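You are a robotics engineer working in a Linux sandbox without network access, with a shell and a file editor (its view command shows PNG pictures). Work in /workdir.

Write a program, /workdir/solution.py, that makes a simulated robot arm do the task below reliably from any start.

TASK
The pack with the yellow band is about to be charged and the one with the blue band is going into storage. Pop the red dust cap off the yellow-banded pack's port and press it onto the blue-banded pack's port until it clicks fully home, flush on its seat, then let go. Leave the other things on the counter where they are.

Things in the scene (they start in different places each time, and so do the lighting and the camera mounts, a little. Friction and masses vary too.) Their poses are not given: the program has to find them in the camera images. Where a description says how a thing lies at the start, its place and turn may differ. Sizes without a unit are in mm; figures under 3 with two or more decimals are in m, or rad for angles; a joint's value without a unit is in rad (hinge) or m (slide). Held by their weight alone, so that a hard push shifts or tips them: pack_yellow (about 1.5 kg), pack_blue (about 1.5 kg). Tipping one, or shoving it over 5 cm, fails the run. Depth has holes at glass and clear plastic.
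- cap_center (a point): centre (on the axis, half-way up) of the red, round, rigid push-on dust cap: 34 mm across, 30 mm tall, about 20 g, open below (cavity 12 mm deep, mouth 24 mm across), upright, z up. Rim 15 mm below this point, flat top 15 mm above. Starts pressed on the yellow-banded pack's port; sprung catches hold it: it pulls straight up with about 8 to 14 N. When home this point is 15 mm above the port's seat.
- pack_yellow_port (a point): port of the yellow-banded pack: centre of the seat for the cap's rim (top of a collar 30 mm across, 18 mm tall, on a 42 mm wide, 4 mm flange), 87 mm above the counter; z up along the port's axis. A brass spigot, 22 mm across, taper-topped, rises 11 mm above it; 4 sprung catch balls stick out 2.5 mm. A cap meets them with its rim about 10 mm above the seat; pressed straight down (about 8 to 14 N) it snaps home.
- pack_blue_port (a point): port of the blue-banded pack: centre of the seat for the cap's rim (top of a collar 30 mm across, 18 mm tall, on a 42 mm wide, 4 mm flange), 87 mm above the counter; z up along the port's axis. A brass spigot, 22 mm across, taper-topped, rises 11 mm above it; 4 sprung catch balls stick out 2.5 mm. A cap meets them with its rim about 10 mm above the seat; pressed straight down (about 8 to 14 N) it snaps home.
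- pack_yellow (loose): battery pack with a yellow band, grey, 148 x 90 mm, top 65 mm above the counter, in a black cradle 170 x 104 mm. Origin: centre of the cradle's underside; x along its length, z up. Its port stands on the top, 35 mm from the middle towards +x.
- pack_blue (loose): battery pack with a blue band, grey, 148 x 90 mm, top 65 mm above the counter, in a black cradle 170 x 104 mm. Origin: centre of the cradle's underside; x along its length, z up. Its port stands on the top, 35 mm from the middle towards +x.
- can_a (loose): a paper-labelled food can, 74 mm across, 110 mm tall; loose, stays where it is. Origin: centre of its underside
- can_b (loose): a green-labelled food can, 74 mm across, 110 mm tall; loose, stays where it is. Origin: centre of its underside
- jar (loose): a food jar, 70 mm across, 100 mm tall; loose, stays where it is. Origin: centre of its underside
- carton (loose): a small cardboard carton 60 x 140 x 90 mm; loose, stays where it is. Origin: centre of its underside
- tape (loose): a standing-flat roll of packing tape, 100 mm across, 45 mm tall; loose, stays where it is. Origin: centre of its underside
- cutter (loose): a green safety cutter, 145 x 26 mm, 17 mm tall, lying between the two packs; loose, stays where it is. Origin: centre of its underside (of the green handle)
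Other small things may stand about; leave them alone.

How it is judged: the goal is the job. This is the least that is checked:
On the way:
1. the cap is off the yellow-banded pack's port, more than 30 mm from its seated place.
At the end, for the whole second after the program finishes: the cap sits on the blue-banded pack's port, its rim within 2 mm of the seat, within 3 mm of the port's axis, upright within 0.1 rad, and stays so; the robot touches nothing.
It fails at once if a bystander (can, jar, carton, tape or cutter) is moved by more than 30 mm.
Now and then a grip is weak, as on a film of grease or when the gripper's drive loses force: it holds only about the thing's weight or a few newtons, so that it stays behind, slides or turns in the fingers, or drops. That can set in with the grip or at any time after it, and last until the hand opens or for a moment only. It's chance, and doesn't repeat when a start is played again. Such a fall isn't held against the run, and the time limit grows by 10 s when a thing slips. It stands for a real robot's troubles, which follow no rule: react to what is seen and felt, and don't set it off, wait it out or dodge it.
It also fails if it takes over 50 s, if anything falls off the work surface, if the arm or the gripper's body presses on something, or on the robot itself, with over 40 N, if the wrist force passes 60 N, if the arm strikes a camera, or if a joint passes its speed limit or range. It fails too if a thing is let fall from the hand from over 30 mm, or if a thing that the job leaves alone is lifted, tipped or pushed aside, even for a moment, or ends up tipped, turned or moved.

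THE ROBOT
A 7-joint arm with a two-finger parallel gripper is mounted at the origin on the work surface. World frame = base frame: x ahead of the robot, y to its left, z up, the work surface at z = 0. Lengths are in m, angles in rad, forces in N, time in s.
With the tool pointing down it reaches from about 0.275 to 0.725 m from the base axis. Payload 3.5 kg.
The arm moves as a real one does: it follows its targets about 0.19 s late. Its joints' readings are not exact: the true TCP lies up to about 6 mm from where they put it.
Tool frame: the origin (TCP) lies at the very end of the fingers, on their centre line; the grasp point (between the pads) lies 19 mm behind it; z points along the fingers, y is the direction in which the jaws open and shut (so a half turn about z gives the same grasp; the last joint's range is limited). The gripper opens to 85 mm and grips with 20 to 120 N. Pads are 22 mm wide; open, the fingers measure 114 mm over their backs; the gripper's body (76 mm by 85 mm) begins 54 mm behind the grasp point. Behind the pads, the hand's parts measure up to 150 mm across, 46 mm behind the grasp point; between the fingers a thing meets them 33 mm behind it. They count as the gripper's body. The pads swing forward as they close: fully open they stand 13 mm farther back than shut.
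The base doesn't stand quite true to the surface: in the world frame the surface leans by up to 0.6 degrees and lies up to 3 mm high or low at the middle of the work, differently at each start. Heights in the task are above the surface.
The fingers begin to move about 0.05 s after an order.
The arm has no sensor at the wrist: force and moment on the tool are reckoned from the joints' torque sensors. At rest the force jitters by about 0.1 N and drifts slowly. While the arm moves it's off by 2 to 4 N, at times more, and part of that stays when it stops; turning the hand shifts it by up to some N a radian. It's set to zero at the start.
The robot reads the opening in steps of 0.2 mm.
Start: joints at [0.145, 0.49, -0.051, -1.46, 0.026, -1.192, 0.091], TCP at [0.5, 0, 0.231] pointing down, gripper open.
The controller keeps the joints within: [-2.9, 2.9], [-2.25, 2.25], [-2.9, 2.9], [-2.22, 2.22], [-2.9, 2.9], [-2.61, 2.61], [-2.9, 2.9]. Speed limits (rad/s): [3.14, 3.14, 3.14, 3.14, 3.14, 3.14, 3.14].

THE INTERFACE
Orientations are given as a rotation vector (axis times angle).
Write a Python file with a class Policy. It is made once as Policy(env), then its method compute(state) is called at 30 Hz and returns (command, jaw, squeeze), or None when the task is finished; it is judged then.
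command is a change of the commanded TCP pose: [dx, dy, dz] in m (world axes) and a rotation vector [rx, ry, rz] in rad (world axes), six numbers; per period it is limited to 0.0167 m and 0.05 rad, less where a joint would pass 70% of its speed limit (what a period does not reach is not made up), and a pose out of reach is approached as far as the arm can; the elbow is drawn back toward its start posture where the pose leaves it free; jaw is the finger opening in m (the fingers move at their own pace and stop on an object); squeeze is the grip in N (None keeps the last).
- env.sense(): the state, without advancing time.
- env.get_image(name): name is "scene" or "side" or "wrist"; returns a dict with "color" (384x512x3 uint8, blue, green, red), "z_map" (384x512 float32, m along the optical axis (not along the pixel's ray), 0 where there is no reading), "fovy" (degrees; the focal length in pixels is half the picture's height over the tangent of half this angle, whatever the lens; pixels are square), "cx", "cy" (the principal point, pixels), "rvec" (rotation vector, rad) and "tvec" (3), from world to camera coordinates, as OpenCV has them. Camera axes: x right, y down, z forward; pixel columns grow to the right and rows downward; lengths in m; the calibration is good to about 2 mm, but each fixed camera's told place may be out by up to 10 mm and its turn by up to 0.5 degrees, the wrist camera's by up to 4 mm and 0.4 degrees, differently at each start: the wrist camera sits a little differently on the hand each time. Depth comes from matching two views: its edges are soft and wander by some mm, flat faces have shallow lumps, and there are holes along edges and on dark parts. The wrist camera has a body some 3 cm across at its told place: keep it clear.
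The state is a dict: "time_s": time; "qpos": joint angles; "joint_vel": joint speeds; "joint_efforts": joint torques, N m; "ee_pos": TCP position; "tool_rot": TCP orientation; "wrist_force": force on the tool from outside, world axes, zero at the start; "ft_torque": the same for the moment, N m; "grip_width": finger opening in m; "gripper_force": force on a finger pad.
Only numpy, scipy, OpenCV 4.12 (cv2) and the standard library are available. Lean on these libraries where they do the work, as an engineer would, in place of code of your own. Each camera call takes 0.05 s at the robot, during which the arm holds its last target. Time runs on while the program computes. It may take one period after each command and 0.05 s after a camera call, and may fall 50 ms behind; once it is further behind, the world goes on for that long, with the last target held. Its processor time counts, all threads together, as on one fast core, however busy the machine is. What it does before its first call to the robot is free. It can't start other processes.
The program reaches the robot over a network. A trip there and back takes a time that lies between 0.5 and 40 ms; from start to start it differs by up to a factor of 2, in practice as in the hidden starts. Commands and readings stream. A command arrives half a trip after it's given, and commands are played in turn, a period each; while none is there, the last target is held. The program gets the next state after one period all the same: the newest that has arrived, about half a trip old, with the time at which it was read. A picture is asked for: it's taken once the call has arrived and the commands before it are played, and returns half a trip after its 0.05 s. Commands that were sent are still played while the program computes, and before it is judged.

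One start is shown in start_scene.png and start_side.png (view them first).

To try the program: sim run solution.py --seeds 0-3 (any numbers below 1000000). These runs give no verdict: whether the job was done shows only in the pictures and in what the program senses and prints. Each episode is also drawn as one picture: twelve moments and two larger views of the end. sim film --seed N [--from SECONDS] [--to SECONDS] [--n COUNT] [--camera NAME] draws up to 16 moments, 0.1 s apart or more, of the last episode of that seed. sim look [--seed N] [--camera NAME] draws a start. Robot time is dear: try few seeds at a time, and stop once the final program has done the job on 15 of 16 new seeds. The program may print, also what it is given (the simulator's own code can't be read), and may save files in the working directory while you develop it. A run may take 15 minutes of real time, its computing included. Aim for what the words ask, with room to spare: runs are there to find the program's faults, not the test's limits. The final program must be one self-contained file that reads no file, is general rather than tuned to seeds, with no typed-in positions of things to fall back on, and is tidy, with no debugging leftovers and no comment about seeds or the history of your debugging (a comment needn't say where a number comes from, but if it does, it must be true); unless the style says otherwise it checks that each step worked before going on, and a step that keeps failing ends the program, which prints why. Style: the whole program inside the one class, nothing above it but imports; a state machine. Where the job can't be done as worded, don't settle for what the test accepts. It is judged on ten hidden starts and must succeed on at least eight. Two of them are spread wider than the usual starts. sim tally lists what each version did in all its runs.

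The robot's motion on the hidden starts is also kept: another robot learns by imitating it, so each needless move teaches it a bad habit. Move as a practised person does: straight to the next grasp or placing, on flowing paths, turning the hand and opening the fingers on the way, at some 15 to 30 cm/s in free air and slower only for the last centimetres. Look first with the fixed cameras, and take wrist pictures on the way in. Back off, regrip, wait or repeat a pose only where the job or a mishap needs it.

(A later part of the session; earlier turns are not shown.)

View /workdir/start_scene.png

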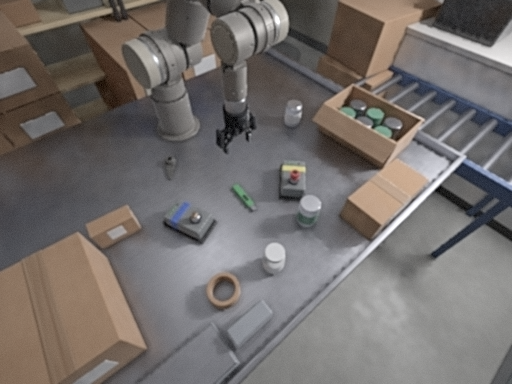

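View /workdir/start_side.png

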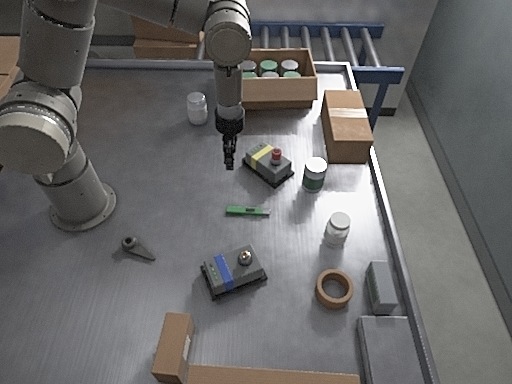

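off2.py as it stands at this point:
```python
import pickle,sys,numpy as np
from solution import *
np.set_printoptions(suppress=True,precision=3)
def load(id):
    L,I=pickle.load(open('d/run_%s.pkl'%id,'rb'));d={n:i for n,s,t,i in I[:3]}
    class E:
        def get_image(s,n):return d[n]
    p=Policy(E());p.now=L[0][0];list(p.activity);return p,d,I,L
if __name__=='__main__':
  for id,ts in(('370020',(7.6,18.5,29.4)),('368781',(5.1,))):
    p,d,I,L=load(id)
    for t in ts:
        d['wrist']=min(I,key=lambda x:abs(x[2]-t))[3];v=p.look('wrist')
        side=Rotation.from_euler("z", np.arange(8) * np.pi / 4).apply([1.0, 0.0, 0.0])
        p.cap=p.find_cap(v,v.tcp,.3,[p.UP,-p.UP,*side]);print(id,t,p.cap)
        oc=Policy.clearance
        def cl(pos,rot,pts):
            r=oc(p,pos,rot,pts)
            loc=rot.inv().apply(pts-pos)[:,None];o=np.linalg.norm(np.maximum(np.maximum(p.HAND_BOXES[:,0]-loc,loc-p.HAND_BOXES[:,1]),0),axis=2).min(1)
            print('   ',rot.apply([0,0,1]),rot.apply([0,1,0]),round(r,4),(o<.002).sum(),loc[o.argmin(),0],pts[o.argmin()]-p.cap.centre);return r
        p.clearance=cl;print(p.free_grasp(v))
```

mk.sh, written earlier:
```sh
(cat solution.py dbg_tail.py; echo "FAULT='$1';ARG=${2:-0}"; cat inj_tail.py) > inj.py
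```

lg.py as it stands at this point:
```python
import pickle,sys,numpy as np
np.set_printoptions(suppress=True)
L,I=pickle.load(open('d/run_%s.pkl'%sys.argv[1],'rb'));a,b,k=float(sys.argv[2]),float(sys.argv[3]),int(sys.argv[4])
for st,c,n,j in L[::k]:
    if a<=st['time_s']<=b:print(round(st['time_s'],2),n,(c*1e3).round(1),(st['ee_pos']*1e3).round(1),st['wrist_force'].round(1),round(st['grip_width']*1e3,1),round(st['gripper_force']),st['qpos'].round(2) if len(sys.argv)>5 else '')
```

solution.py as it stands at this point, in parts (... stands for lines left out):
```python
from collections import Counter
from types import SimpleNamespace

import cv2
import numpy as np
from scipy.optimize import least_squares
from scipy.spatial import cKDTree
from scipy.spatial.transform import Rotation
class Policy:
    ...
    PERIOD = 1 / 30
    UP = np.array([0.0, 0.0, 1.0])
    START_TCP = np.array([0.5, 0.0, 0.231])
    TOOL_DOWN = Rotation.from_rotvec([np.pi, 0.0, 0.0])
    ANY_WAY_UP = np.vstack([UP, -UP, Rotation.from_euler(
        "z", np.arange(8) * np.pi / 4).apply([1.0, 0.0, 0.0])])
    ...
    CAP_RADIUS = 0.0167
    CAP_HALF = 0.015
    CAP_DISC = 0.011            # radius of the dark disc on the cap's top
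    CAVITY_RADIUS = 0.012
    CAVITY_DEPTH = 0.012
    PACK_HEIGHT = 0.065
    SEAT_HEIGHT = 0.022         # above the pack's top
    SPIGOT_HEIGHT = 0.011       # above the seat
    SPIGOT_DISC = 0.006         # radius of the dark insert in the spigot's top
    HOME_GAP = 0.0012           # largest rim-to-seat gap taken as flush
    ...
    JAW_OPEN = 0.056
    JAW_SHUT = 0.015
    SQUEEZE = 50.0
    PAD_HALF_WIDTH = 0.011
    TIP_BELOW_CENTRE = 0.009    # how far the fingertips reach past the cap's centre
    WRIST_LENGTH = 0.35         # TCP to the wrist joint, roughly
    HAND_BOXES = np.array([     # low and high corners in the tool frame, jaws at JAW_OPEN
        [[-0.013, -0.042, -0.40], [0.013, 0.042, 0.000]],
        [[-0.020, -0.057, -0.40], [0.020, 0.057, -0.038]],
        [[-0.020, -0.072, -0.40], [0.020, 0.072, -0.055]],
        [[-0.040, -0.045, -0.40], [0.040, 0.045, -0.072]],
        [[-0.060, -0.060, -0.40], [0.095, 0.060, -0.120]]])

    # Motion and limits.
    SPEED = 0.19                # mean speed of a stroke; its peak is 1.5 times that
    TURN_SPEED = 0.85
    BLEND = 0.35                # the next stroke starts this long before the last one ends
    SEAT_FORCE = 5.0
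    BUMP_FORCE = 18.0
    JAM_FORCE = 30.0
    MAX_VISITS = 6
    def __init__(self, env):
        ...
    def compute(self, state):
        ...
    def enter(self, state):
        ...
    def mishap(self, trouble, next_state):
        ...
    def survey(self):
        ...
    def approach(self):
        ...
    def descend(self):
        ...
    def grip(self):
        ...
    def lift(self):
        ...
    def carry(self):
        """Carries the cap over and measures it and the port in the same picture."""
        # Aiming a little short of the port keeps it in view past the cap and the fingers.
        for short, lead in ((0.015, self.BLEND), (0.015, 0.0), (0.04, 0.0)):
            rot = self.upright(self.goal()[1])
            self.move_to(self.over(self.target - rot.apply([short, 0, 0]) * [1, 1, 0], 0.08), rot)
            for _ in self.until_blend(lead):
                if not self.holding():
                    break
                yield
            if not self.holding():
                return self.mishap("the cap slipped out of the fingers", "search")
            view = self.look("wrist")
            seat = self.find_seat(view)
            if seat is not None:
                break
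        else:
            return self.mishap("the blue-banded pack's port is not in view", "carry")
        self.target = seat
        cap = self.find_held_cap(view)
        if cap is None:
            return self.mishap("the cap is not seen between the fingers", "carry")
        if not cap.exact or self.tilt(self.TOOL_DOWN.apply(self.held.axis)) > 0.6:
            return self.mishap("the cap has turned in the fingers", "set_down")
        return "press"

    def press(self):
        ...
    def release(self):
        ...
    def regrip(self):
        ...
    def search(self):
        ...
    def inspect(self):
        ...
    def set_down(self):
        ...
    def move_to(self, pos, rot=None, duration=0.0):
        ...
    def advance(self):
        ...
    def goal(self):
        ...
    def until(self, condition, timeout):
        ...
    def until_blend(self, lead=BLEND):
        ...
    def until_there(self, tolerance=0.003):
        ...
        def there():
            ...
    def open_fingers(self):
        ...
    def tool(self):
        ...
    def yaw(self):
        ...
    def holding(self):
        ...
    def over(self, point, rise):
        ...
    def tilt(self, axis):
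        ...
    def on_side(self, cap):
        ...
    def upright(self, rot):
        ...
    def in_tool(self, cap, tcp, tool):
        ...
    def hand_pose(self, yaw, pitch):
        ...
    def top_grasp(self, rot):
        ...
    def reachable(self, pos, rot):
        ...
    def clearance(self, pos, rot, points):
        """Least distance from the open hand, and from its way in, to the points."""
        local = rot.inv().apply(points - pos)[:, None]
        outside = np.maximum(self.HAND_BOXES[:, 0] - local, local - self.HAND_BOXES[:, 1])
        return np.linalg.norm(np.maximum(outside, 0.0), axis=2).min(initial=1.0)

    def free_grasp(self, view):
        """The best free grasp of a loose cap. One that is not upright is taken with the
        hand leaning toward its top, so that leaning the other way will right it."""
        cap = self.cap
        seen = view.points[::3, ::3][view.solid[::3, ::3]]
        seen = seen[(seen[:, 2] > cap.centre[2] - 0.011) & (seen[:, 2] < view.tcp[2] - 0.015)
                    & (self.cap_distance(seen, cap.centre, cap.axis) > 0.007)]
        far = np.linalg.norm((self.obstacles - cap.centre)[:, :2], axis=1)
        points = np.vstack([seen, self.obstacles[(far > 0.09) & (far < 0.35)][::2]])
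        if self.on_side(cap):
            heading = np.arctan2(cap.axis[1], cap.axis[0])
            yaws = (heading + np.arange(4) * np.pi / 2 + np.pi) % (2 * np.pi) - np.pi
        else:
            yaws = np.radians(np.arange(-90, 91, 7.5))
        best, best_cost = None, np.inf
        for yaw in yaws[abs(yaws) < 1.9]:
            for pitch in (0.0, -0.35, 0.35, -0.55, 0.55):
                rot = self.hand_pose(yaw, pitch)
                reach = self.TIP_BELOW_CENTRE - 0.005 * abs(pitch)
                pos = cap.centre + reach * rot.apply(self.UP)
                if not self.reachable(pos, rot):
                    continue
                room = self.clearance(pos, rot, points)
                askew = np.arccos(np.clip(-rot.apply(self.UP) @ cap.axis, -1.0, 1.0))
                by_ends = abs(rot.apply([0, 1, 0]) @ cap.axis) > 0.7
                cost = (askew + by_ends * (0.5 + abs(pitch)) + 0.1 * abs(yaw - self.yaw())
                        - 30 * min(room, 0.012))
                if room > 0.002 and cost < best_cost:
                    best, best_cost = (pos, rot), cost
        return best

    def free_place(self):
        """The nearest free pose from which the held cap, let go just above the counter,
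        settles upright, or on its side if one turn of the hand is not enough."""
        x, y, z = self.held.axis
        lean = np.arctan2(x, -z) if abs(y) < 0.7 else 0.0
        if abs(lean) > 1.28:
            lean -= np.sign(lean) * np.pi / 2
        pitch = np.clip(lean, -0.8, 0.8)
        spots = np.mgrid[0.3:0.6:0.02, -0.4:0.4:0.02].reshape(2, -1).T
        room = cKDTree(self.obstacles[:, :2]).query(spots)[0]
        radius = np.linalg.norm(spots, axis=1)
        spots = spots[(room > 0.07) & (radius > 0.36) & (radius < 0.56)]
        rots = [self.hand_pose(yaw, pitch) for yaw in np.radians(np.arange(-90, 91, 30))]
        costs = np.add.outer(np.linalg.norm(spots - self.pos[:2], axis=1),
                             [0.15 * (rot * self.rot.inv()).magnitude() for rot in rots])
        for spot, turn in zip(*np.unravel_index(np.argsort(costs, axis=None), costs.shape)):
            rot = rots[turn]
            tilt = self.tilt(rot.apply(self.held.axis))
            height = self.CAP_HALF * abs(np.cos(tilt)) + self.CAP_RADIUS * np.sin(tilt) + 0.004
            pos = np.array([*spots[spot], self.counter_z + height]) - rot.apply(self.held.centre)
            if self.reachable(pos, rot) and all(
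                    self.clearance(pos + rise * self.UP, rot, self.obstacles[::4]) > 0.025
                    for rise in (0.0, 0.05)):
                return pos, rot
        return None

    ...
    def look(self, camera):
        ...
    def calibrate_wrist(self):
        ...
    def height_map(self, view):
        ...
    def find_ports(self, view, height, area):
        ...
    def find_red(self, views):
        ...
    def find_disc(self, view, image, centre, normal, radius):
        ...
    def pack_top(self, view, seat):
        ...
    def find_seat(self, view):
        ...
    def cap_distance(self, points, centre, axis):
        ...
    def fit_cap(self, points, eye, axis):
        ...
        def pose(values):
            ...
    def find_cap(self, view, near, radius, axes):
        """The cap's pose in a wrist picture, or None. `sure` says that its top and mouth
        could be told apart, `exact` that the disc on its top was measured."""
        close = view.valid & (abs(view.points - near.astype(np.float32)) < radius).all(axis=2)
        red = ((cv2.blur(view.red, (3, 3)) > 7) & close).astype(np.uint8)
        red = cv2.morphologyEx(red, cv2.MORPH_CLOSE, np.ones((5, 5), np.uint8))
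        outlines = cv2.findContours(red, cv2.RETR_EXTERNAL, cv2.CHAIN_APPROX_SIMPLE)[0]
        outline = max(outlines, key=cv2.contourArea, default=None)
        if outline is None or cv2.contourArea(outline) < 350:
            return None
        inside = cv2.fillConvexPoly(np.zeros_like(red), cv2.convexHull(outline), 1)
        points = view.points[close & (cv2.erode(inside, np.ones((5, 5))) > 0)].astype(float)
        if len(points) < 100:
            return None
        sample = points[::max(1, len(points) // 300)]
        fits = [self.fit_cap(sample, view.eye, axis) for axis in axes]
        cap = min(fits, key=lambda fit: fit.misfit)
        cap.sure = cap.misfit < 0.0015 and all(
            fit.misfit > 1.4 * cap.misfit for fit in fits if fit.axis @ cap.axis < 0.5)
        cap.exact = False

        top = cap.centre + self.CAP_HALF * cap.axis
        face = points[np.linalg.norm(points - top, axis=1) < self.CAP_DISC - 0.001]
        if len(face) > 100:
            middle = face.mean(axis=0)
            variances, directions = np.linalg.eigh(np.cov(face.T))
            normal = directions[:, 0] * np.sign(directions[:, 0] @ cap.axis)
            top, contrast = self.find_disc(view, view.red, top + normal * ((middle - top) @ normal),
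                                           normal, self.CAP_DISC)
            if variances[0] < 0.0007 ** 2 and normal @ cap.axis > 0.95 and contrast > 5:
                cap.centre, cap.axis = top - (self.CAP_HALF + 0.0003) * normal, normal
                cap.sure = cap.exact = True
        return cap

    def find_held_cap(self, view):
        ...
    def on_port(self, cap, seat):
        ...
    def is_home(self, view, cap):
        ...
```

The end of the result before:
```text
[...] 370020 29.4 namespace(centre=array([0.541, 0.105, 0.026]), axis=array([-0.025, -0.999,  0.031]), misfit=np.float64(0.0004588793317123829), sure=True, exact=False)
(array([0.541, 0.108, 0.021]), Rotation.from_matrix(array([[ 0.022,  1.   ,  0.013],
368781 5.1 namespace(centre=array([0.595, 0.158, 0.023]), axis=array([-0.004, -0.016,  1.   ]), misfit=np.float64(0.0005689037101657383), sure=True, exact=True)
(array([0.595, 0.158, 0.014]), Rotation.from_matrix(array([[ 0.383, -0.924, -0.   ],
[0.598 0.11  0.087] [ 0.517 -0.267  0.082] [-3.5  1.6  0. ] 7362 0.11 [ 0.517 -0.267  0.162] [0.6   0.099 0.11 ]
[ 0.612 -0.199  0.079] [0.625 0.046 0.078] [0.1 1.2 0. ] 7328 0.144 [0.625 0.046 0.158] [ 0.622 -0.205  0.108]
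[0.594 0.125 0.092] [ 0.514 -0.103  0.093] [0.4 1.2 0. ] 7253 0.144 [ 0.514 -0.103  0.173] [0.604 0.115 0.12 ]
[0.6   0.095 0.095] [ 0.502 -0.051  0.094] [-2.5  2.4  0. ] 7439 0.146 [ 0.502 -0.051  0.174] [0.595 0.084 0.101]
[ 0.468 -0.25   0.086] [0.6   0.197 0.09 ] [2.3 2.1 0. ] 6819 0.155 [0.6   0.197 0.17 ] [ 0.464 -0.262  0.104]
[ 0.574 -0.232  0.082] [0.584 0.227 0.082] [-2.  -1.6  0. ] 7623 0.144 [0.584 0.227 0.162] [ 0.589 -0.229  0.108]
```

```bash
cd /workdir; sed -i 's/\[\[-0.020, -0.057, -0.40\], \[0.020, 0.057, -0.038\]\]/[[-0.020, -0.057, -0.40], [0.020, 0.057, -0.042]]/; s/\[\[-0.020, -0.072, -0.40\], \[0.020, 0.072, -0.055\]\]/[[-0.020, -0.067, -0.40], [0.020, 0.067, -0.052]]/' solution.py; sh mk.sh drop 0.4; sim run inj.py --seeds 6-9 | grep -v 'disc 0.0'
```

```text
seed 6: ran (24.56 s)
  peaks (forces smoothed over 0.04 s; joint_speed as a share of its limit): {'wrist_N': 12.33, 'joint_speed': 0.41}
  printed:
      cap approach [656.7 248.6 111.3] [ 0.008 -0.007  1.   ] mis 0.53 True True inhand [ 35.3 -55.7  61.3] gap 0.19
    4.9 s, carry: the cap slipped out of the fingers
      cap search [623.   54.4  25.6] [ 0.235 -0.972  0.025] mis 0.47 True False inhand [  56.  -115.5  144.1] gap None
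      cap inspect [645.1  59.8  25.6] [ 0.231 -0.973  0.015] mis 0.46 True False inhand [  69.3 -116.8  124.7] gap None
      cap inspect [649.   60.7  25.6] [ 0.239 -0.971  0.011] mis 0.46 True False inhand [  71.2 -117.6  124.5] gap None
    6.0 s, inspect: the cap is still rolling
      cap inspect [655.8  61.9  25.5] [ 0.235 -0.971  0.034] mis 0.43 True False inhand [  58.6 -112.4  123.4] gap None
      cap inspect [655.9  62.   25.6] [ 0.239 -0.971  0.022] mis 0.49 True False inhand [  56.8 -113.2  123.7] gap None
      cap inspect [459.9  81.5  23.9] [-0.014  0.002  1.   ] mis 0.58 True True inhand [ 29.6   0.3 125.4] gap None
      cap inspect [459.8  81.3  23.9] [-0.006 -0.001  1.   ] mis 0.58 True True inhand [ 25.8  -1.7 127.5] gap None
      seat None coarse [ 567.5 -108.5   88.3] tcp [526. -45. 169.]
      seat None coarse [ 567.5 -108.5   88.3] tcp [ 559. -111.  168.]
      seat [ 562.6 -113.4   95.2] coarse [ 567.5 -108.5   88.3] tcp [ 567. -137.  169.]
      cap carry [ 566.8 -136.4  176.9] [ 0.003 -0.002  1.   ] mis 0.46 True True inhand [ 0.2 -0.5 -8. ] gap None
      cap press [ 562.1 -113.6  110.5] [0.009 0.004 1.   ] mis 0.43 True True inhand [ 0.1 -0.7 -8.1] gap 0.29
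      cap release [ 562.8 -113.3  110.5] [ 0.008 -0.005  1.   ] mis 0.46 True True inhand [ 0.5 -1.3 38.1] gap 0.31
    The cap is home on the blue-banded pack's port.
    370020 survey@0.0 approach@0.0 descend@1.5 grip@2.5 lift@2.8 carry@3.4 search@4.9 inspect@5.3 inspect@6.0 descend@8.9 grip@10.2 lift@10.5 set_down@11.5 inspect@14.8 descend@16.4 grip@17.7 lift@17.9 carry@19.0 press@20.8 release@22.3 done@23.2
      F descend [-5.6 -4.2 -1. ] [0.5 1.2 2.4]
      F grip [-5.9 -3.  -0.4] [-0.2  1.5 25.4]
      F lift [ -6.2  -2.8 -10.5] [ 4.1  0.3 12. ]
      F press [-6.8 -4.3 -0.7] [-3.3  1.  10.2]
seed 7: ran (13.92 s)
  peaks (forces smoothed over 0.04 s; joint_speed as a share of its limit): {'wrist_N': 11.66, 'joint_speed': 0.35}
  printed:
      cap approach [ 584.7 -104.2  107.2] [-0.012 -0.02   1.   ] mis 0.56 True True inhand [ 60.3  73.3 101.6] gap 0.02
    4.1 s, carry: the cap slipped out of the fingers
      cap search [597.7 158.7  22.7] [-0.006 -0.009  1.   ] mis 0.53 True True inhand [ 21.6  45.8 150.7] gap None
      cap inspect [594.7 158.2  22.6] [-0.    -0.018  1.   ] mis 0.58 True True inhand [ 18.    2.1 124.7] gap None
      cap inspect [594.7 158.4  22.6] [-0.006 -0.004  1.   ] mis 0.57 True True inhand [ 17.9   1.2 123.6] gap None
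      seat None coarse [590.7 243.8  93. ] tcp [595. 161. 155.]
      seat None coarse [590.7 243.8  93. ] tcp [588. 231. 174.]
      seat [596.7 243.2  95.1] coarse [590.7 243.8  93. ] tcp [580. 269. 174.]
      cap carry [580.4 268.4 182.3] [-0.003 -0.011  1.   ] mis 0.45 True True inhand [ 0.6 -0.1 -8.7] gap None
      cap press [596.8 243.3 110.4] [-0.009 -0.01   1.   ] mis 0.45 True True inhand [ 0.7 -0.2 -8.7] gap 0.47
      cap release [597.2 243.5 110.5] [-0.012 -0.022  1.   ] mis 0.47 True True inhand [ 0.5  0.4 36.9] gap 0.37
    The cap is home on the blue-banded pack's port.
    368781 survey@0.0 approach@0.0 descend@0.7 grip@1.8 lift@2.0 carry@2.6 search@4.1 inspect@4.4 descend@6.5 grip@7.7 lift@8.0 carry@9.1 press@10.1 release@11.7 done@12.5
      F descend [-1.5 -2.9 -0.9] [1.2 2.  2.4]
      F grip [-2.4 -3.5  0.1] [ 0.2  1.8 31.7]
      F lift [ -2.4  -3.9 -10.4] [ 3.2  1.3 18.5]
      F press [-1.7 -4.5 -1.8] [2.5 0.7 9.8]
seed 8: ran (18.02 s, 0.17 s of it while the program computed)
  peaks (forces smoothed over 0.04 s; joint_speed as a share of its limit): {'wrist_N': 9.32, 'joint_speed': 0.28}
  printed:
      cap approach [677.7 148.2 106.8] [-0.004 -0.002  1.   ] mis 0.54 True True inhand [ 61.  -58.3  69. ] gap -0.06
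    3.0 s, lift: the cap slipped out of the fingers
      cap search [677.9 147.7 106.8] [-0.007  0.006  1.   ] mis 0.52 True True inhand [ 0.2  0.6 39.3] gap -0.02
      seat [ 614.  -145.    92.1] coarse [ 617.3 -151.8   83.1] tcp [621. -81. 165.]
      cap None carry
    6.5 s, carry: the cap is not seen between the fingers
    6.6 s, carry: the cap slipped out of the fingers
      cap search [660.3  71.4  21.1] [ 0.996 -0.085 -0.03 ] mis 0.61 False False inhand [  49.7 -188.8  142.8] gap None
      cap inspect [660.5  66.8  21.8] [-0.998  0.057  0.013] mis 0.67 False False inhand [-35.5  -7.  121.6] gap None
      cap inspect [661.3  66.9  21.6] [-0.997  0.072  0.007] mis 0.75 False False inhand [-50.5  -7.  122.8] gap None
      cap inspect [663.5  66.8  21.6] [-0.998  0.051  0.039] mis 0.81 False False inhand [-64.3 -10.  123. ] gap None
    9.3 s, inspect: it is not clear how the cap lies
      cap search [662.6  66.9  21.6] [-0.993  0.106  0.045] mis 0.77 False False inhand [-66.1 -10.4 122.6] gap None
      cap inspect [660.5  66.9  21.8] [-0.998  0.051  0.022] mis 0.72 False False inhand [-43.  -14.5 124.1] gap None
      cap inspect [660.8  67.   21.8] [-0.998  0.061  0.008] mis 0.78 False False inhand [-51.   -8.3 123.5] gap None
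      cap inspect [663.4  66.6  21.5] [-0.994  0.1    0.041] mis 0.84 False False inhand [-63.9  -6.9 123.1] gap None
    11.1 s, inspect: it is not clear how the cap lies
      cap search [663.2  66.6  21.5] [-0.996  0.061  0.061] mis 0.81 False False inhand [-65.1  -7.4 122.8] gap None
      cap inspect [662.   66.9  21.6] [-0.998  0.03   0.057] mis 0.76 False False inhand [-42.4 -10.1 124.3] gap None
      cap inspect [661.4  66.9  21.6] [-0.999  0.052  0.017] mis 0.72 False False inhand [-51.7  -5.2 123.7] gap None
      cap inspect [663.6  66.5  21.6] [-0.995  0.092  0.032] mis 0.77 False False inhand [-64.5  -5.4 123.1] gap None
    12.9 s, inspect: it is not clear how the cap lies
      cap search [662.8  66.6  21.5] [-0.994  0.093  0.051] mis 0.84 False False inhand [-66.1  -6.1 122.9] gap None
      cap inspect [660.7  66.9  21.7] [-0.998  0.057  0.036] mis 0.71 False False inhand [-43.1 -12.3 124.2] gap None
      cap inspect [663.7  66.9  21.7] [-0.998  0.059  0.016] mis 0.76 False False inhand [-48.3  -8.8 123.6] gap None
      cap inspect [662.6  66.8  21.6] [-0.996  0.075  0.055] mis 0.82 False False inhand [-67.7  -7.2 122.9] gap None
    14.7 s, inspect: it is not clear how the cap lies
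      cap search [663.4  66.4  21.4] [-0.997  0.067  0.04 ] mis 0.76 False False inhand [-67.7  -6.7 122.7] gap None
      cap inspect [660.6  66.9  21.7] [-0.999  0.047  0.024] mis 0.73 False False inhand [-43.7 -10.9 124.3] gap None
      cap inspect [663.2  66.7  21.6] [-0.998  0.055  0.035] mis 0.79 False False inhand [-49.   -6.9 123.5] gap None
      cap inspect [663.3  66.7  21.4] [-0.996  0.082  0.041] mis 0.84 False False inhand [-66.5  -6.3 123. ] gap None
    16.6 s, inspect: it is not clear how the cap lies
    Giving up: 'search' keeps failing (it is not clear how the cap lies).
    322386 survey@0.0 approach@0.0 descend@1.2 grip@2.2 lift@2.5 search@3.0 descend@3.3 grip@4.3 lift@4.6 carry@5.2 carry@6.5 search@6.6 inspect@6.9 search@9.3 inspect@9.3 search@11.1 inspect@11.1 search@12.9 inspect@12.9 search@14.7 inspect@14.7 search@16.6
      F descend [-0.5 -0.3 -0.9] [1.7 2.4 1.3]
      F grip [ 0.2  1.  -0.3] [0.7 1.4 0.3]
      F lift [ -2.1  -0.2 -10.3] [5.7 1.8 8.8]
seed 9: ran (7.98 s)
  peaks (forces smoothed over 0.04 s; joint_speed as a share of its limit): {'wrist_N': 9.06, 'joint_speed': 0.24}
  printed:
      cap approach [ 662.8 -223.3  106.9] [-0.006  0.01   1.   ] mis 0.65 True True inhand [52.3 69.6 68.2] gap 0.27
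    4.7 s, carry: the cap slipped out of the fingers
      cap search [657.4 -32.   24.3] [ 0.079 -0.866  0.494] mis 0.53 False False inhand [  4.5 121.9 144. ] gap -15.6
      cap inspect [656.6 -33.4  24.8] [ 0.096 -0.873  0.479] mis 0.46 True False inhand [ 59.8 -95.2 121.1] gap -15.44
      cap inspect [656.7 -33.6  24.8] [ 0.084 -0.863  0.499] mis 0.43 True False inhand [ 60.5 -96.2 120.9] gap -15.45
    6.6 s, inspect: the cap lies where the hand cannot get at it
    Giving up: the cap lies where the hand cannot get at it.
    378067 survey@0.0 approach@0.0 descend@1.3 grip@2.3 lift@2.6 carry@3.2 search@4.7 inspect@5.0 failed@6.6
      F descend [-1.5 -1.3 -2. ] [ 0.3  0.2 -0.4]
      F grip [-1.4 -0.5 -1.5] [-0.5  1.8 16.6]
      F lift [ -2.6  -1.2 -10.1] [2.4 1.3 7.7]
seed 6 drawn, picture: /workdir/pics/film_20_6.png
seed 7 drawn, picture: /workdir/pics/film_20_7.png
seed 8 drawn, picture: /workdir/pics/film_20_8.png
seed 9 drawn, picture: /workdir/pics/film_20_9.png
4 run
```

```bash
cd /workdir; cat > sh2.py <<'E'
import pickle,sys,numpy as np,cv2
t=[]
for a in sys.argv[1:]:
  id,ts=a.split(':')
  L,I=pickle.load(open('d/run_%s.pkl'%id,'rb'))
  for x in ts.split(','):
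    n,s,tt,i=min(I,key=lambda q:abs(q[2]-float(x)))
    c=i['color'].copy();cv2.putText(c,'%s %s %.1f'%(id,s,tt),(5,20),0,.7,(0,255,255),2);t.append(c)
while len(t)%3:t.append(t[0]*0)
cv2.imwrite('d/a.png',np.vstack([np.hstack(t[k:k+3]) for k in range(0,len(t),3)]))
E
python3 sh2.py 370020:19.6,20.3,20.8 322386:6.8,8,9.2 378067:4.9,6.5 368781:9.7
```

View /workdir/d/a.png

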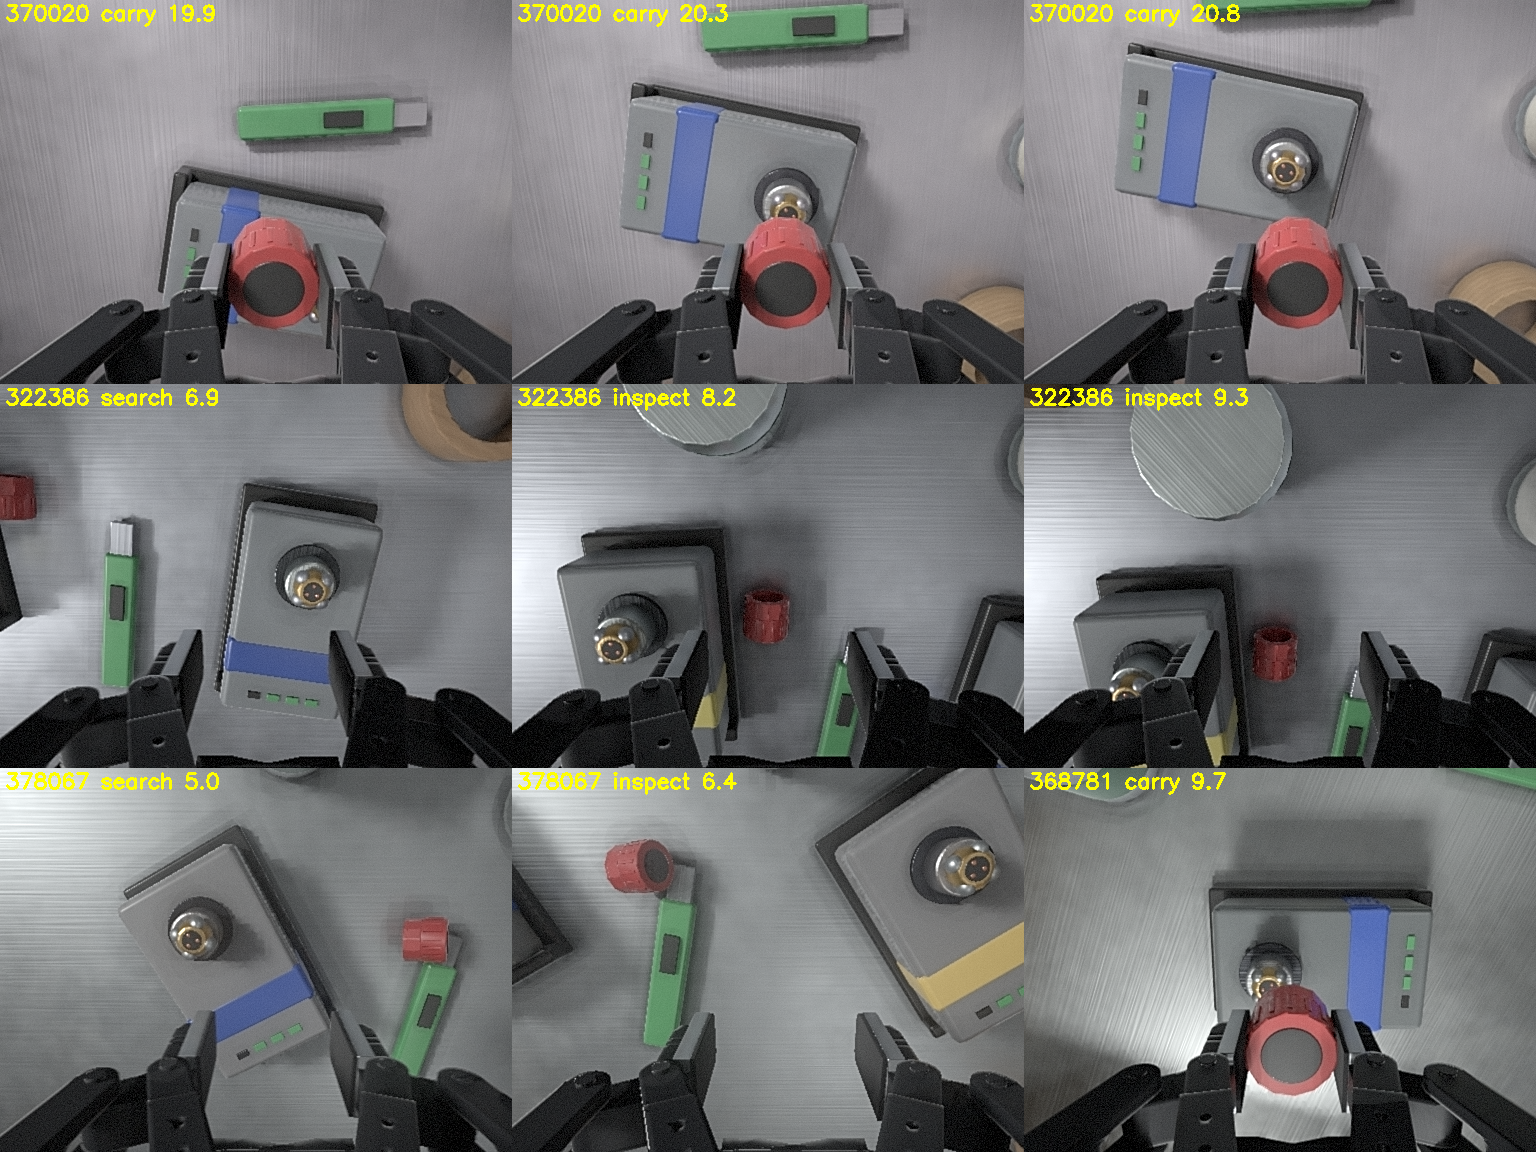

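```bash
cd /workdir; cat > off4.py <<'E'
from off2 import *
T=[]
for id,ts in(('322386',(6.9,8.2,8.8,9.3,10.2,11)),('378067',(5,6.4)),('370020',(5.3,5.8,6.7))):
    p,d,I,L=load(id)
    for t in ts:
        d['wrist']=min(I,key=lambda x:abs(x[2]-t))[3];v=p.look('wrist')
        F=[];of=Policy.fit_cap
        def fc(*a):r=of(p,*a);F.append(r);return r
        p.fit_cap=fc
        c=p.find_cap(v,v.tcp,.35,p.ANY_WAY_UP)
        opp=min([f.misfit for f in F if f.axis@c.axis<.5])
        end=c.axis*np.sign(c.axis@(v.eye-c.centre));e=c.centre+.015*end
        fr=Rotation.align_vectors(end,p.UP)[0].as_matrix()[:,:2]
        g=np.mgrid[-3:4,-3:4].reshape(2,-1).T*.002;P=e+g@fr.T
        q=v.turn.inv().apply(P-v.eye);uv=(q@v.matrix.T);uv=(uv[:,:2]/uv[:,2:]).round().astype(int).clip(0,[511,383])
        z=d['wrist']['z_map'][uv[:,1],uv[:,0]]
        print(id,t,c.axis,round(c.misfit*1e3,2),round(opp*1e3,2),'cos',round(end@(v.eye-e)/np.linalg.norm(v.eye-e),2),'top faces',end@c.axis>0,'dz',np.percentile((z-q[:,2])[z>0]*1e3,[25,50,75]),(z>0).mean().round(2),'red',np.median(v.red[uv[:,1],uv[:,0]]).round(1),np.median(v.colour[uv[:,1],uv[:,0]],0))
E
python3 off4.py
```

```text
322386 6.9 [ 0.996 -0.085 -0.03 ] 0.61 0.75 cos 0.04 top faces True dz [-1.505  1.757  3.397] 0.84 red 15.8 [ 8.  8. 36.]
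322386 8.2 [-0.998  0.057  0.013] 0.67 0.8 cos 0.32 top faces False dz [ 8.356 13.888 17.517] 1.0 red 20.0 [11. 11. 38.]
322386 8.8 [-0.997  0.072  0.007] 0.75 0.94 cos 0.37 top faces False dz [ 7.9   13.727 18.135] 1.0 red 19.6 [12. 12. 42.]
322386 9.3 [-0.998  0.051  0.039] 0.81 1.04 cos 0.38 top faces False dz [ 8.692 11.795 15.675] 0.92 red 20.2 [16. 16. 46.]
322386 10.2 [-0.998  0.051  0.022] 0.72 0.88 cos 0.33 top faces False dz [ 7.937 14.157 17.883] 0.98 red 20.4 [13. 13. 43.]
322386 11 [-0.994  0.1    0.041] 0.84 1.12 cos 0.37 top faces False dz [ 8.376 11.065 15.748] 0.94 red 19.4 [13. 13. 43.]
378067 5 [ 0.079 -0.866  0.494] 0.53 0.53 cos 0.07 top faces True dz [-14.224 -11.997  -9.689] 1.0 red 14.1 [ 65.  66. 104.]
378067 6.4 [ 0.096 -0.873  0.479] 0.46 1.21 cos 0.71 top faces True dz [-1.052 -0.371  0.309] 1.0 red 1.3 [66. 67. 69.]
370020 5.3 [ 0.235 -0.972  0.025] 0.47 0.92 cos 0.34 top faces True dz [-1.18  -0.482  0.315] 0.92 red 2.0 [32. 31. 33.]
370020 5.8 [ 0.231 -0.973  0.015] 0.46 0.88 cos 0.35 top faces True dz [-1.446 -0.923 -0.434] 0.76 red 2.6 [29. 28. 30.]
370020 6.7 [ 0.239 -0.971  0.022] 0.49 0.92 cos 0.36 top faces True dz [-1.222 -0.639  0.036] 0.96 red 2.6 [30. 29. 31.]
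```

```bash
cd /workdir; python3 - <<'E'
s=open('solution.py').read()
def rep(a,b):
    global s
    assert s.count(a)==1,a
    s=s.replace(a,b)
rep('''        cap.sure = cap.misfit < 0.0015 and all(
            fit.misfit > 1.4 * cap.misfit for fit in fits if fit.axis @ cap.axis < 0.5)
''','''        sight = view.eye - cap.centre
        end_shows = abs(cap.axis @ sight) > 0.3 * np.linalg.norm(sight)
        cap.sure = end_shows and cap.misfit < 0.0015 and all(
            fit.misfit > 1.1 * cap.misfit for fit in fits if fit.axis @ cap.axis < 0.5)
''')
rep("((0.015, self.BLEND), (0.015, 0.0), (0.04, 0.0))","((0.015, self.BLEND), (0.035, 0.0))")
a=s.index('        best, best_cost = None, np.inf\n');b=s.index('    def free_place')
s=s[:a]+'''        options = []
        for yaw, pitch in product(yaws[abs(yaws) < 1.9], (0.0, -0.35, 0.35, -0.55, 0.55)):
            rot = self.hand_pose(yaw, pitch)
            across, jaws, along = rot.as_matrix().T
            by_ends = abs(jaws @ cap.axis) > 0.7
            if by_ends and abs(cap.axis[2]) > 0.25:
                continue
            cost = (np.arccos(np.clip(-along @ cap.axis, -1.0, 1.0)) + by_ends * (0.5 + abs(pitch))
                    + 0.1 * abs(yaw - self.yaw()))
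            for aside, shallow in product((0.0, -0.007, 0.007), (0.0, 0.004)):
                reach = self.TIP_BELOW_CENTRE - 0.005 * abs(pitch) - shallow
                pos = cap.centre + reach * along + aside * across
                above_ground = pos[2] - self.PAD_HALF_WIDTH * abs(across[2]) > cap.centre[2] - 0.012
                if above_ground and self.reachable(pos, rot):
                    options.append((cost + 30 * (abs(aside) + shallow), pos, rot))
        best, best_cost = None, np.inf
        for cost, pos, rot in sorted(options, key=lambda option: option[0]):
            if cost > best_cost:
                break
            room = self.clearance(pos, rot, points)
            cost += 40 * max(0.012 - room, 0.0)
            if room > 0.002 and cost < best_cost:
                best, best_cost = (pos, rot), cost
        return best

'''+s[b:]
rep("from types import","from itertools import product\nfrom types import")
rep('''        local = rot.inv().apply(points - pos)[:, None]
''','''        local = rot.inv().apply(points - pos)
        local = local[(abs(local[:, :2]) < 0.13).all(axis=1), None]
''')
open('solution.py','w').write(s)
E
cat > off5.py <<'E'
from off2 import *
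import time
for id,ts in(('322386',(8.2,9.3,)),('378067',(6.4,)),('370020',(6.7,)),('368781',(5.1,))):
    p,d,I,L=load(id)
    for t in ts:
        d['wrist']=min(I,key=lambda x:abs(x[2]-t))[3];v=p.look('wrist')
        p.cap=c=p.find_cap(v,v.tcp,.35,p.ANY_WAY_UP);t0=time.time();g=p.free_grasp(v)
        print(id,c.sure,c.axis,g and (g[0]-c.centre,g[1].apply([0,1,0]),g[1].apply([0,0,1])),round(time.time()-t0,2))
E
OMP_NUM_THREADS=1 python3 off5.py;  sh mk.sh drop 0.4; sim run inj.py --seeds 8-11 | grep -v 'disc 0.0'
```

```text
322386 True [-0.998  0.057  0.013] (array([ 0.   ,  0.   , -0.009]), array([ 0.998, -0.057,  0.   ]), array([ 0., -0., -1.])) 0.01
322386 True [-0.998  0.051  0.039] (array([ 0.   ,  0.   , -0.009]), array([ 0.999, -0.051,  0.   ]), array([ 0., -0., -1.])) 0.01
378067 True [ 0.096 -0.873  0.479] (array([ 0.   , -0.001, -0.003]), array([-0.994, -0.11 ,  0.   ]), array([ 0.038, -0.341, -0.939])) 0.03
370020 True [ 0.239 -0.971  0.022] (array([-0.001,  0.003, -0.005]), array([0.971, 0.239, 0.   ]), array([-0.125,  0.508, -0.853])) 0.0
368781 True [-0.    -0.018  1.   ] (array([ 0.   ,  0.   , -0.009]), array([-0.924, -0.383,  0.   ]), array([-0., -0., -1.])) 0.05
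seed 8: ran (24.21 s)
  peaks (forces smoothed over 0.04 s; joint_speed as a share of its limit): {'wrist_N': 9.44, 'joint_speed': 0.59}
  printed:
      cap approach [677.7 148.2 106.8] [-0.004 -0.002  1.   ] mis 0.54 True True inhand [ 61.  -58.3  69. ] gap -0.06
      seat [ 614.  -144.9   92.1] coarse [ 617.3 -151.8   83.1] tcp [621. -81. 165.]
      cap None carry
    4.4 s, carry: the cap is not seen between the fingers
    4.5 s, carry: the cap slipped out of the fingers
      cap search [636.   42.   21.3] [-0.197 -0.979  0.043] mis 0.50 True False inhand [  25.4 -159.7  142.6] gap None
      cap inspect [637.1  46.7  21.8] [-0.211 -0.977  0.023] mis 0.76 True False inhand [ 50.3  98.7 123.7] gap None
      cap inspect [637.1  46.9  21.8] [-0.176 -0.984  0.019] mis 0.79 True False inhand [ 50.4  99.8 123.4] gap None
      cap inspect [481.1 104.5  19.6] [-0.01  -0.001  1.   ] mis 0.58 True True inhand [ 32.    1.3 125.7] gap None
      cap inspect [481.1 104.3  19.6] [-0.006  0.     1.   ] mis 0.54 True True inhand [ 28.2  -0.  127.1] gap None
      seat None coarse [ 614.  -144.9   92.1] tcp [579. -92. 173.]
      seat [ 614.7 -145.1   92. ] coarse [ 614.  -144.9   92.1] tcp [ 609. -163.  172.]
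      cap carry [ 608.7 -162.8  179.2] [-0.008 -0.002  1.   ] mis 0.40 True True inhand [ 0.1 -0.  -7.5] gap None
      cap press [ 614.4 -145.1  106.7] [-0.002 -0.002  1.   ] mis 0.43 True True inhand [ 0.2 -0.2 -7.5] gap 0.16
      cap release [ 614.1 -144.1  106.9] [-0.011 -0.001  1.   ] mis 0.49 True True inhand [ 1.4 -1.5 38.6] gap 0.09
    The cap is home on the blue-banded pack's port.
    322386 survey@0.0 approach@0.0 descend@1.2 grip@2.2 lift@2.5 carry@3.1 carry@4.4 search@4.5 inspect@4.8 descend@8.3 grip@9.6 lift@9.9 set_down@10.9 inspect@14.4 descend@16.0 grip@17.2 lift@17.5 carry@18.6 press@20.3 release@21.9 done@22.8
      F descend [-0.5 -0.8 -2.1] [6.4 3.4 1.2]
      F grip [ 0.4  1.  -2. ] [5.7 2.5 0.3]
      F lift [ -1.2  -0.6 -10.5] [ 8.5  4.7 16.7]
      F press [ 1.8 -0.7 -1.9] [6.1 3.7 9.7]
seed 9: ran (34.99 s)
  peaks (forces smoothed over 0.04 s; joint_speed as a share of its limit): {'wrist_N': 32.23, 'joint_speed': 0.49}
  printed:
      cap approach [ 662.8 -223.3  106.9] [-0.006  0.01   1.   ] mis 0.65 True True inhand [52.3 69.6 68.2] gap 0.27
    4.7 s, carry: the cap slipped out of the fingers
      cap search [657.4 -32.   24.3] [ 0.079 -0.866  0.494] mis 0.53 False False inhand [  4.5 121.9 144. ] gap -15.6
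      cap inspect [656.6 -33.4  24.8] [ 0.096 -0.873  0.479] mis 0.46 True False inhand [ 59.8 -95.2 121.1] gap -15.44
      cap inspect [656.7 -33.6  24.8] [ 0.084 -0.863  0.499] mis 0.43 True False inhand [ 60.5 -96.2 120.9] gap -15.45
      cap inspect [ 539.5 -114.9   20.9] [ 0.021 -0.999  0.028] mis 0.46 True False inhand [-40.6  -3.2 122.2] gap None
      cap inspect [ 538.2 -113.1   22.8] [ 0.106 -0.973 -0.206] mis 0.87 False False inhand [-45.6  -2.5 121.3] gap None
    14.1 s, inspect: the cap is still rolling
      cap inspect [ 539.3 -115.    20.7] [-0.017 -1.     0.023] mis 0.45 True False inhand [-42.5  -2.8 124.5] gap None
      cap inspect [ 539.4 -114.7   20.8] [ 0.001 -1.     0.023] mis 0.42 True False inhand [-40.2  -2.1 124.4] gap None
      cap inspect [ 540.6 -114.2   19.1] [-0.002 -0.005  1.   ] mis 0.54 True True inhand [  1.9  -5.3 126.6] gap None
      cap inspect [ 542.3 -115.3   19.1] [ 0.003 -0.005  1.   ] mis 0.57 True True inhand [ 10.4  -5.8 127.1] gap None
    22.1 s, inspect: the cap is still rolling
      cap inspect [ 542.3 -116.1   19.1] [0.004 0.027 1.   ] mis 0.52 True True inhand [ 19.8  -3.3 126.7] gap None
      cap inspect [ 542.4 -115.5   19.1] [-0.006  0.007  1.   ] mis 0.58 True True inhand [ 22.8  -2.5 126.6] gap None
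    25.0 s, lift: the cap slipped out of the fingers
      cap search [ 541.8 -114.8   19. ] [0.004 0.001 1.   ] mis 0.53 True True inhand [-1.3  1.  50.5] gap None
      cap inspect [ 543.1 -115.5   19.2] [-0.005 -0.005  1.   ] mis 0.62 True True inhand [ 20.2  -1.5 123.5] gap None
      cap inspect [ 543.1 -115.1   19.2] [-0.016  0.007  1.   ] mis 0.54 True True inhand [ 20.8  -3.3 124.4] gap None
      seat None coarse [666.  139.6  87. ] tcp [634.  86. 167.]
      seat [674.  135.1  89.9] coarse [666.  139.6  87. ] tcp [661. 158. 166.]
      cap carry [661.7 158.8 173.9] [0.002 0.007 1.   ] mis 0.42 True True inhand [-1.  -0.2 -7.5] gap None
      cap press [675.4 134.8 105. ] [-0.     0.007  1.   ] mis 0.43 True True inhand [-0.9 -0.2 -4.8] gap 0.06
      cap release [674.7 135.  105.1] [ 0.006 -0.001  1.   ] mis 0.48 True True inhand [-0.7  0.2 41.4] gap 0.2
    The cap is home on the blue-banded pack's port.
    378067 survey@0.0 approach@0.0 descend@1.3 grip@2.3 lift@2.6 carry@3.2 search@4.7 inspect@5.0 descend@8.2 grip@9.4 lift@9.7 set_down@10.7 inspect@13.2 inspect@14.1 descend@15.0 grip@16.3 lift@16.6 set_down@17.7 inspect@20.8 inspect@22.1 descend@22.9 grip@24.2 lift@24.4 search@25.0 inspect@25.3 descend@26.5 grip@27.8 lift@28.0 carry@29.1 press@30.8 release@32.8 done@33.6
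      F descend [-4.2 -3.2 -2.6] [0.3 0.2 1.3]
      F grip [-3.9 -4.3 -1.5] [-0.5  1.8 22.6]
      F lift [ -4.2  -3.6 -10.1] [ 2.4  1.3 15.8]
      F press [-10.7  -2.8  -4.5] [-1.7  0.5 29. ]
seed 10: ran (13.63 s)
  peaks (forces smoothed over 0.04 s; joint_speed as a share of its limit): {'wrist_N': 45.65, 'joint_speed': 0.34}
  printed:
      cap approach [535.2 127.6 105.5] [ 0.007 -0.001  1.   ] mis 0.53 True True inhand [ 21.9 -82.4 102. ] gap 0.4
    4.2 s, carry: the cap slipped out of the fingers
      cap search [566.8 -71.1  17.5] [-0.003 -0.015  1.   ] mis 0.56 True True inhand [  -7.  -120.5  154.1] gap None
      cap inspect [566.8 -70.5  17.1] [-0.02  -0.023  1.   ] mis 0.56 True True inhand [ 20.4  -3.5 127.6] gap None
      cap inspect [566.8 -70.8  17.1] [-0.016 -0.003  1.   ] mis 0.57 True True inhand [ 21.3  -2.  126.8] gap None
      seat [ 594.3 -243.    87.9] coarse [ 594.7 -234.5   91.3] tcp [ 574. -122.  172.]
      cap carry [ 575.2 -123.1  181.3] [-0.001 -0.01   1.   ] mis 0.46 True True inhand [ 1.2 -0.4 -8.8] gap None
      cap press [ 595.4 -244.   103.9] [ 0.007 -0.01   1.   ] mis 0.43 True True inhand [ 1.1 -0.4 -5.1] gap 0.38
      cap release [ 594.2 -243.2  103.9] [ 0.002 -0.003  1.   ] mis 0.48 True True inhand [ 0.5  0.3 39.3] gap 0.42
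    The cap is home on the blue-banded pack's port.
    394387 survey@0.0 approach@0.0 descend@0.7 grip@1.8 lift@2.1 carry@2.7 search@4.2 inspect@4.5 descend@6.6 grip@7.8 lift@8.1 carry@9.2 press@9.7 release@11.4 done@12.3
      F descend [-1.3 -1.4 -0.8] [0.8 1.7 1.6]
      F grip [-2.1 -0.2 -0.3] [ 0.1  4.  26.4]
      F lift [-2.1 -1.5 -9.6] [ 3.5  3.  14.3]
      F press [-9.  -0.3 -1. ] [ 0.7  8.7 39.5]
seed 11: ran (32.98 s, 0.15 s of it while the program computed)
  peaks (forces smoothed over 0.04 s; joint_speed as a share of its limit): {'wrist_N': 19.27, 'joint_speed': 0.66}
  printed:
      cap approach [630.4 211.4 101.3] [-0.008  0.011  1.   ] mis 1.68 True True inhand [ 47.1 -76.5  79.1] gap 0.1
    5.0 s, carry: the cap slipped out of the fingers
      cap search [484.4  36.7  12.5] [ 0.02  -0.032 -0.999] mis 0.58 True False inhand [  23.9 -169.7  157.3] gap None
      cap inspect [484.3  38.3  13.3] [ 0.008 -0.014 -1.   ] mis 0.50 True False inhand [ 22.3  -5.5 126.7] gap None
      cap inspect [484.3  38.2  13.3] [ 0.006 -0.008 -1.   ] mis 0.53 True False inhand [ 22.6  -3.4 126.1] gap None
      cap inspect [453.1  40.6  15.1] [ 0.511 -0.859  0.031] mis 0.47 True False inhand [-39.5  -3.1 123.7] gap None
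      cap inspect [453.   40.5  15.1] [ 0.53  -0.847  0.036] mis 0.44 True False inhand [-38.   -0.2 124.4] gap None
      cap inspect [459.4  44.6  13.3] [-0.016 -0.003  1.   ] mis 0.56 True True inhand [ 15.9  -5.8 126.4] gap None
      cap inspect [460.5  43.5  13.3] [-0.018  0.013  1.   ] mis 0.54 True True inhand [ 18.7  -3.6 127.1] gap None
      seat None coarse [ 421.3 -240.    88.1] tcp [ 427. -150.  170.]
      seat [ 421.2 -235.9   86. ] coarse [ 421.3 -240.    88.1] tcp [ 411. -209.  169.]
      cap carry [ 411.4 -209.9  176.9] [-0.007  0.001  1.   ] mis 0.45 True True inhand [ 1.2 -0.3 -8. ] gap None
      cap press [ 421.6 -236.7  101. ] [-0.008  0.002  1.   ] mis 0.47 True True inhand [ 1.1 -0.3 -8. ] gap 0.07
      cap release [ 421.3 -235.9  101.2] [-0.003  0.005  1.   ] mis 0.50 True True inhand [-0.2  0.1 37.2] gap 0.16
    The cap is home on the blue-banded pack's port.
    324562 survey@0.0 approach@0.0 descend@1.2 grip@2.3 lift@2.6 carry@3.2 search@5.0 inspect@5.4 descend@7.4 grip@9.6 lift@9.9 set_down@11.0 inspect@14.7 descend@16.9 grip@18.4 lift@18.6 set_down@19.7 inspect@23.0 descend@24.9 grip@26.1 lift@26.4 carry@27.5 press@29.1 release@30.7 done@31.6
      F descend [-2.2 -4.  -0.9] [3.2 1.7 2.7]
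      F grip [-2.3 -1.8 -0.7] [1.  0.9 2.9]
      F lift [-2.2 -3.2 -8.9] [ 5.8  2.3 19.1]
      F press [-3.1 -0.9 -0.3] [ 1.5  3.2 11.8]
seed 8 drawn, picture: /workdir/pics/film_24_8.png
seed 9 drawn, picture: /workdir/pics/film_24_9.png
seed 10 drawn, picture: /workdir/pics/film_24_10.png
seed 11 drawn, picture: /workdir/pics/film_24_11.png
4 run
```

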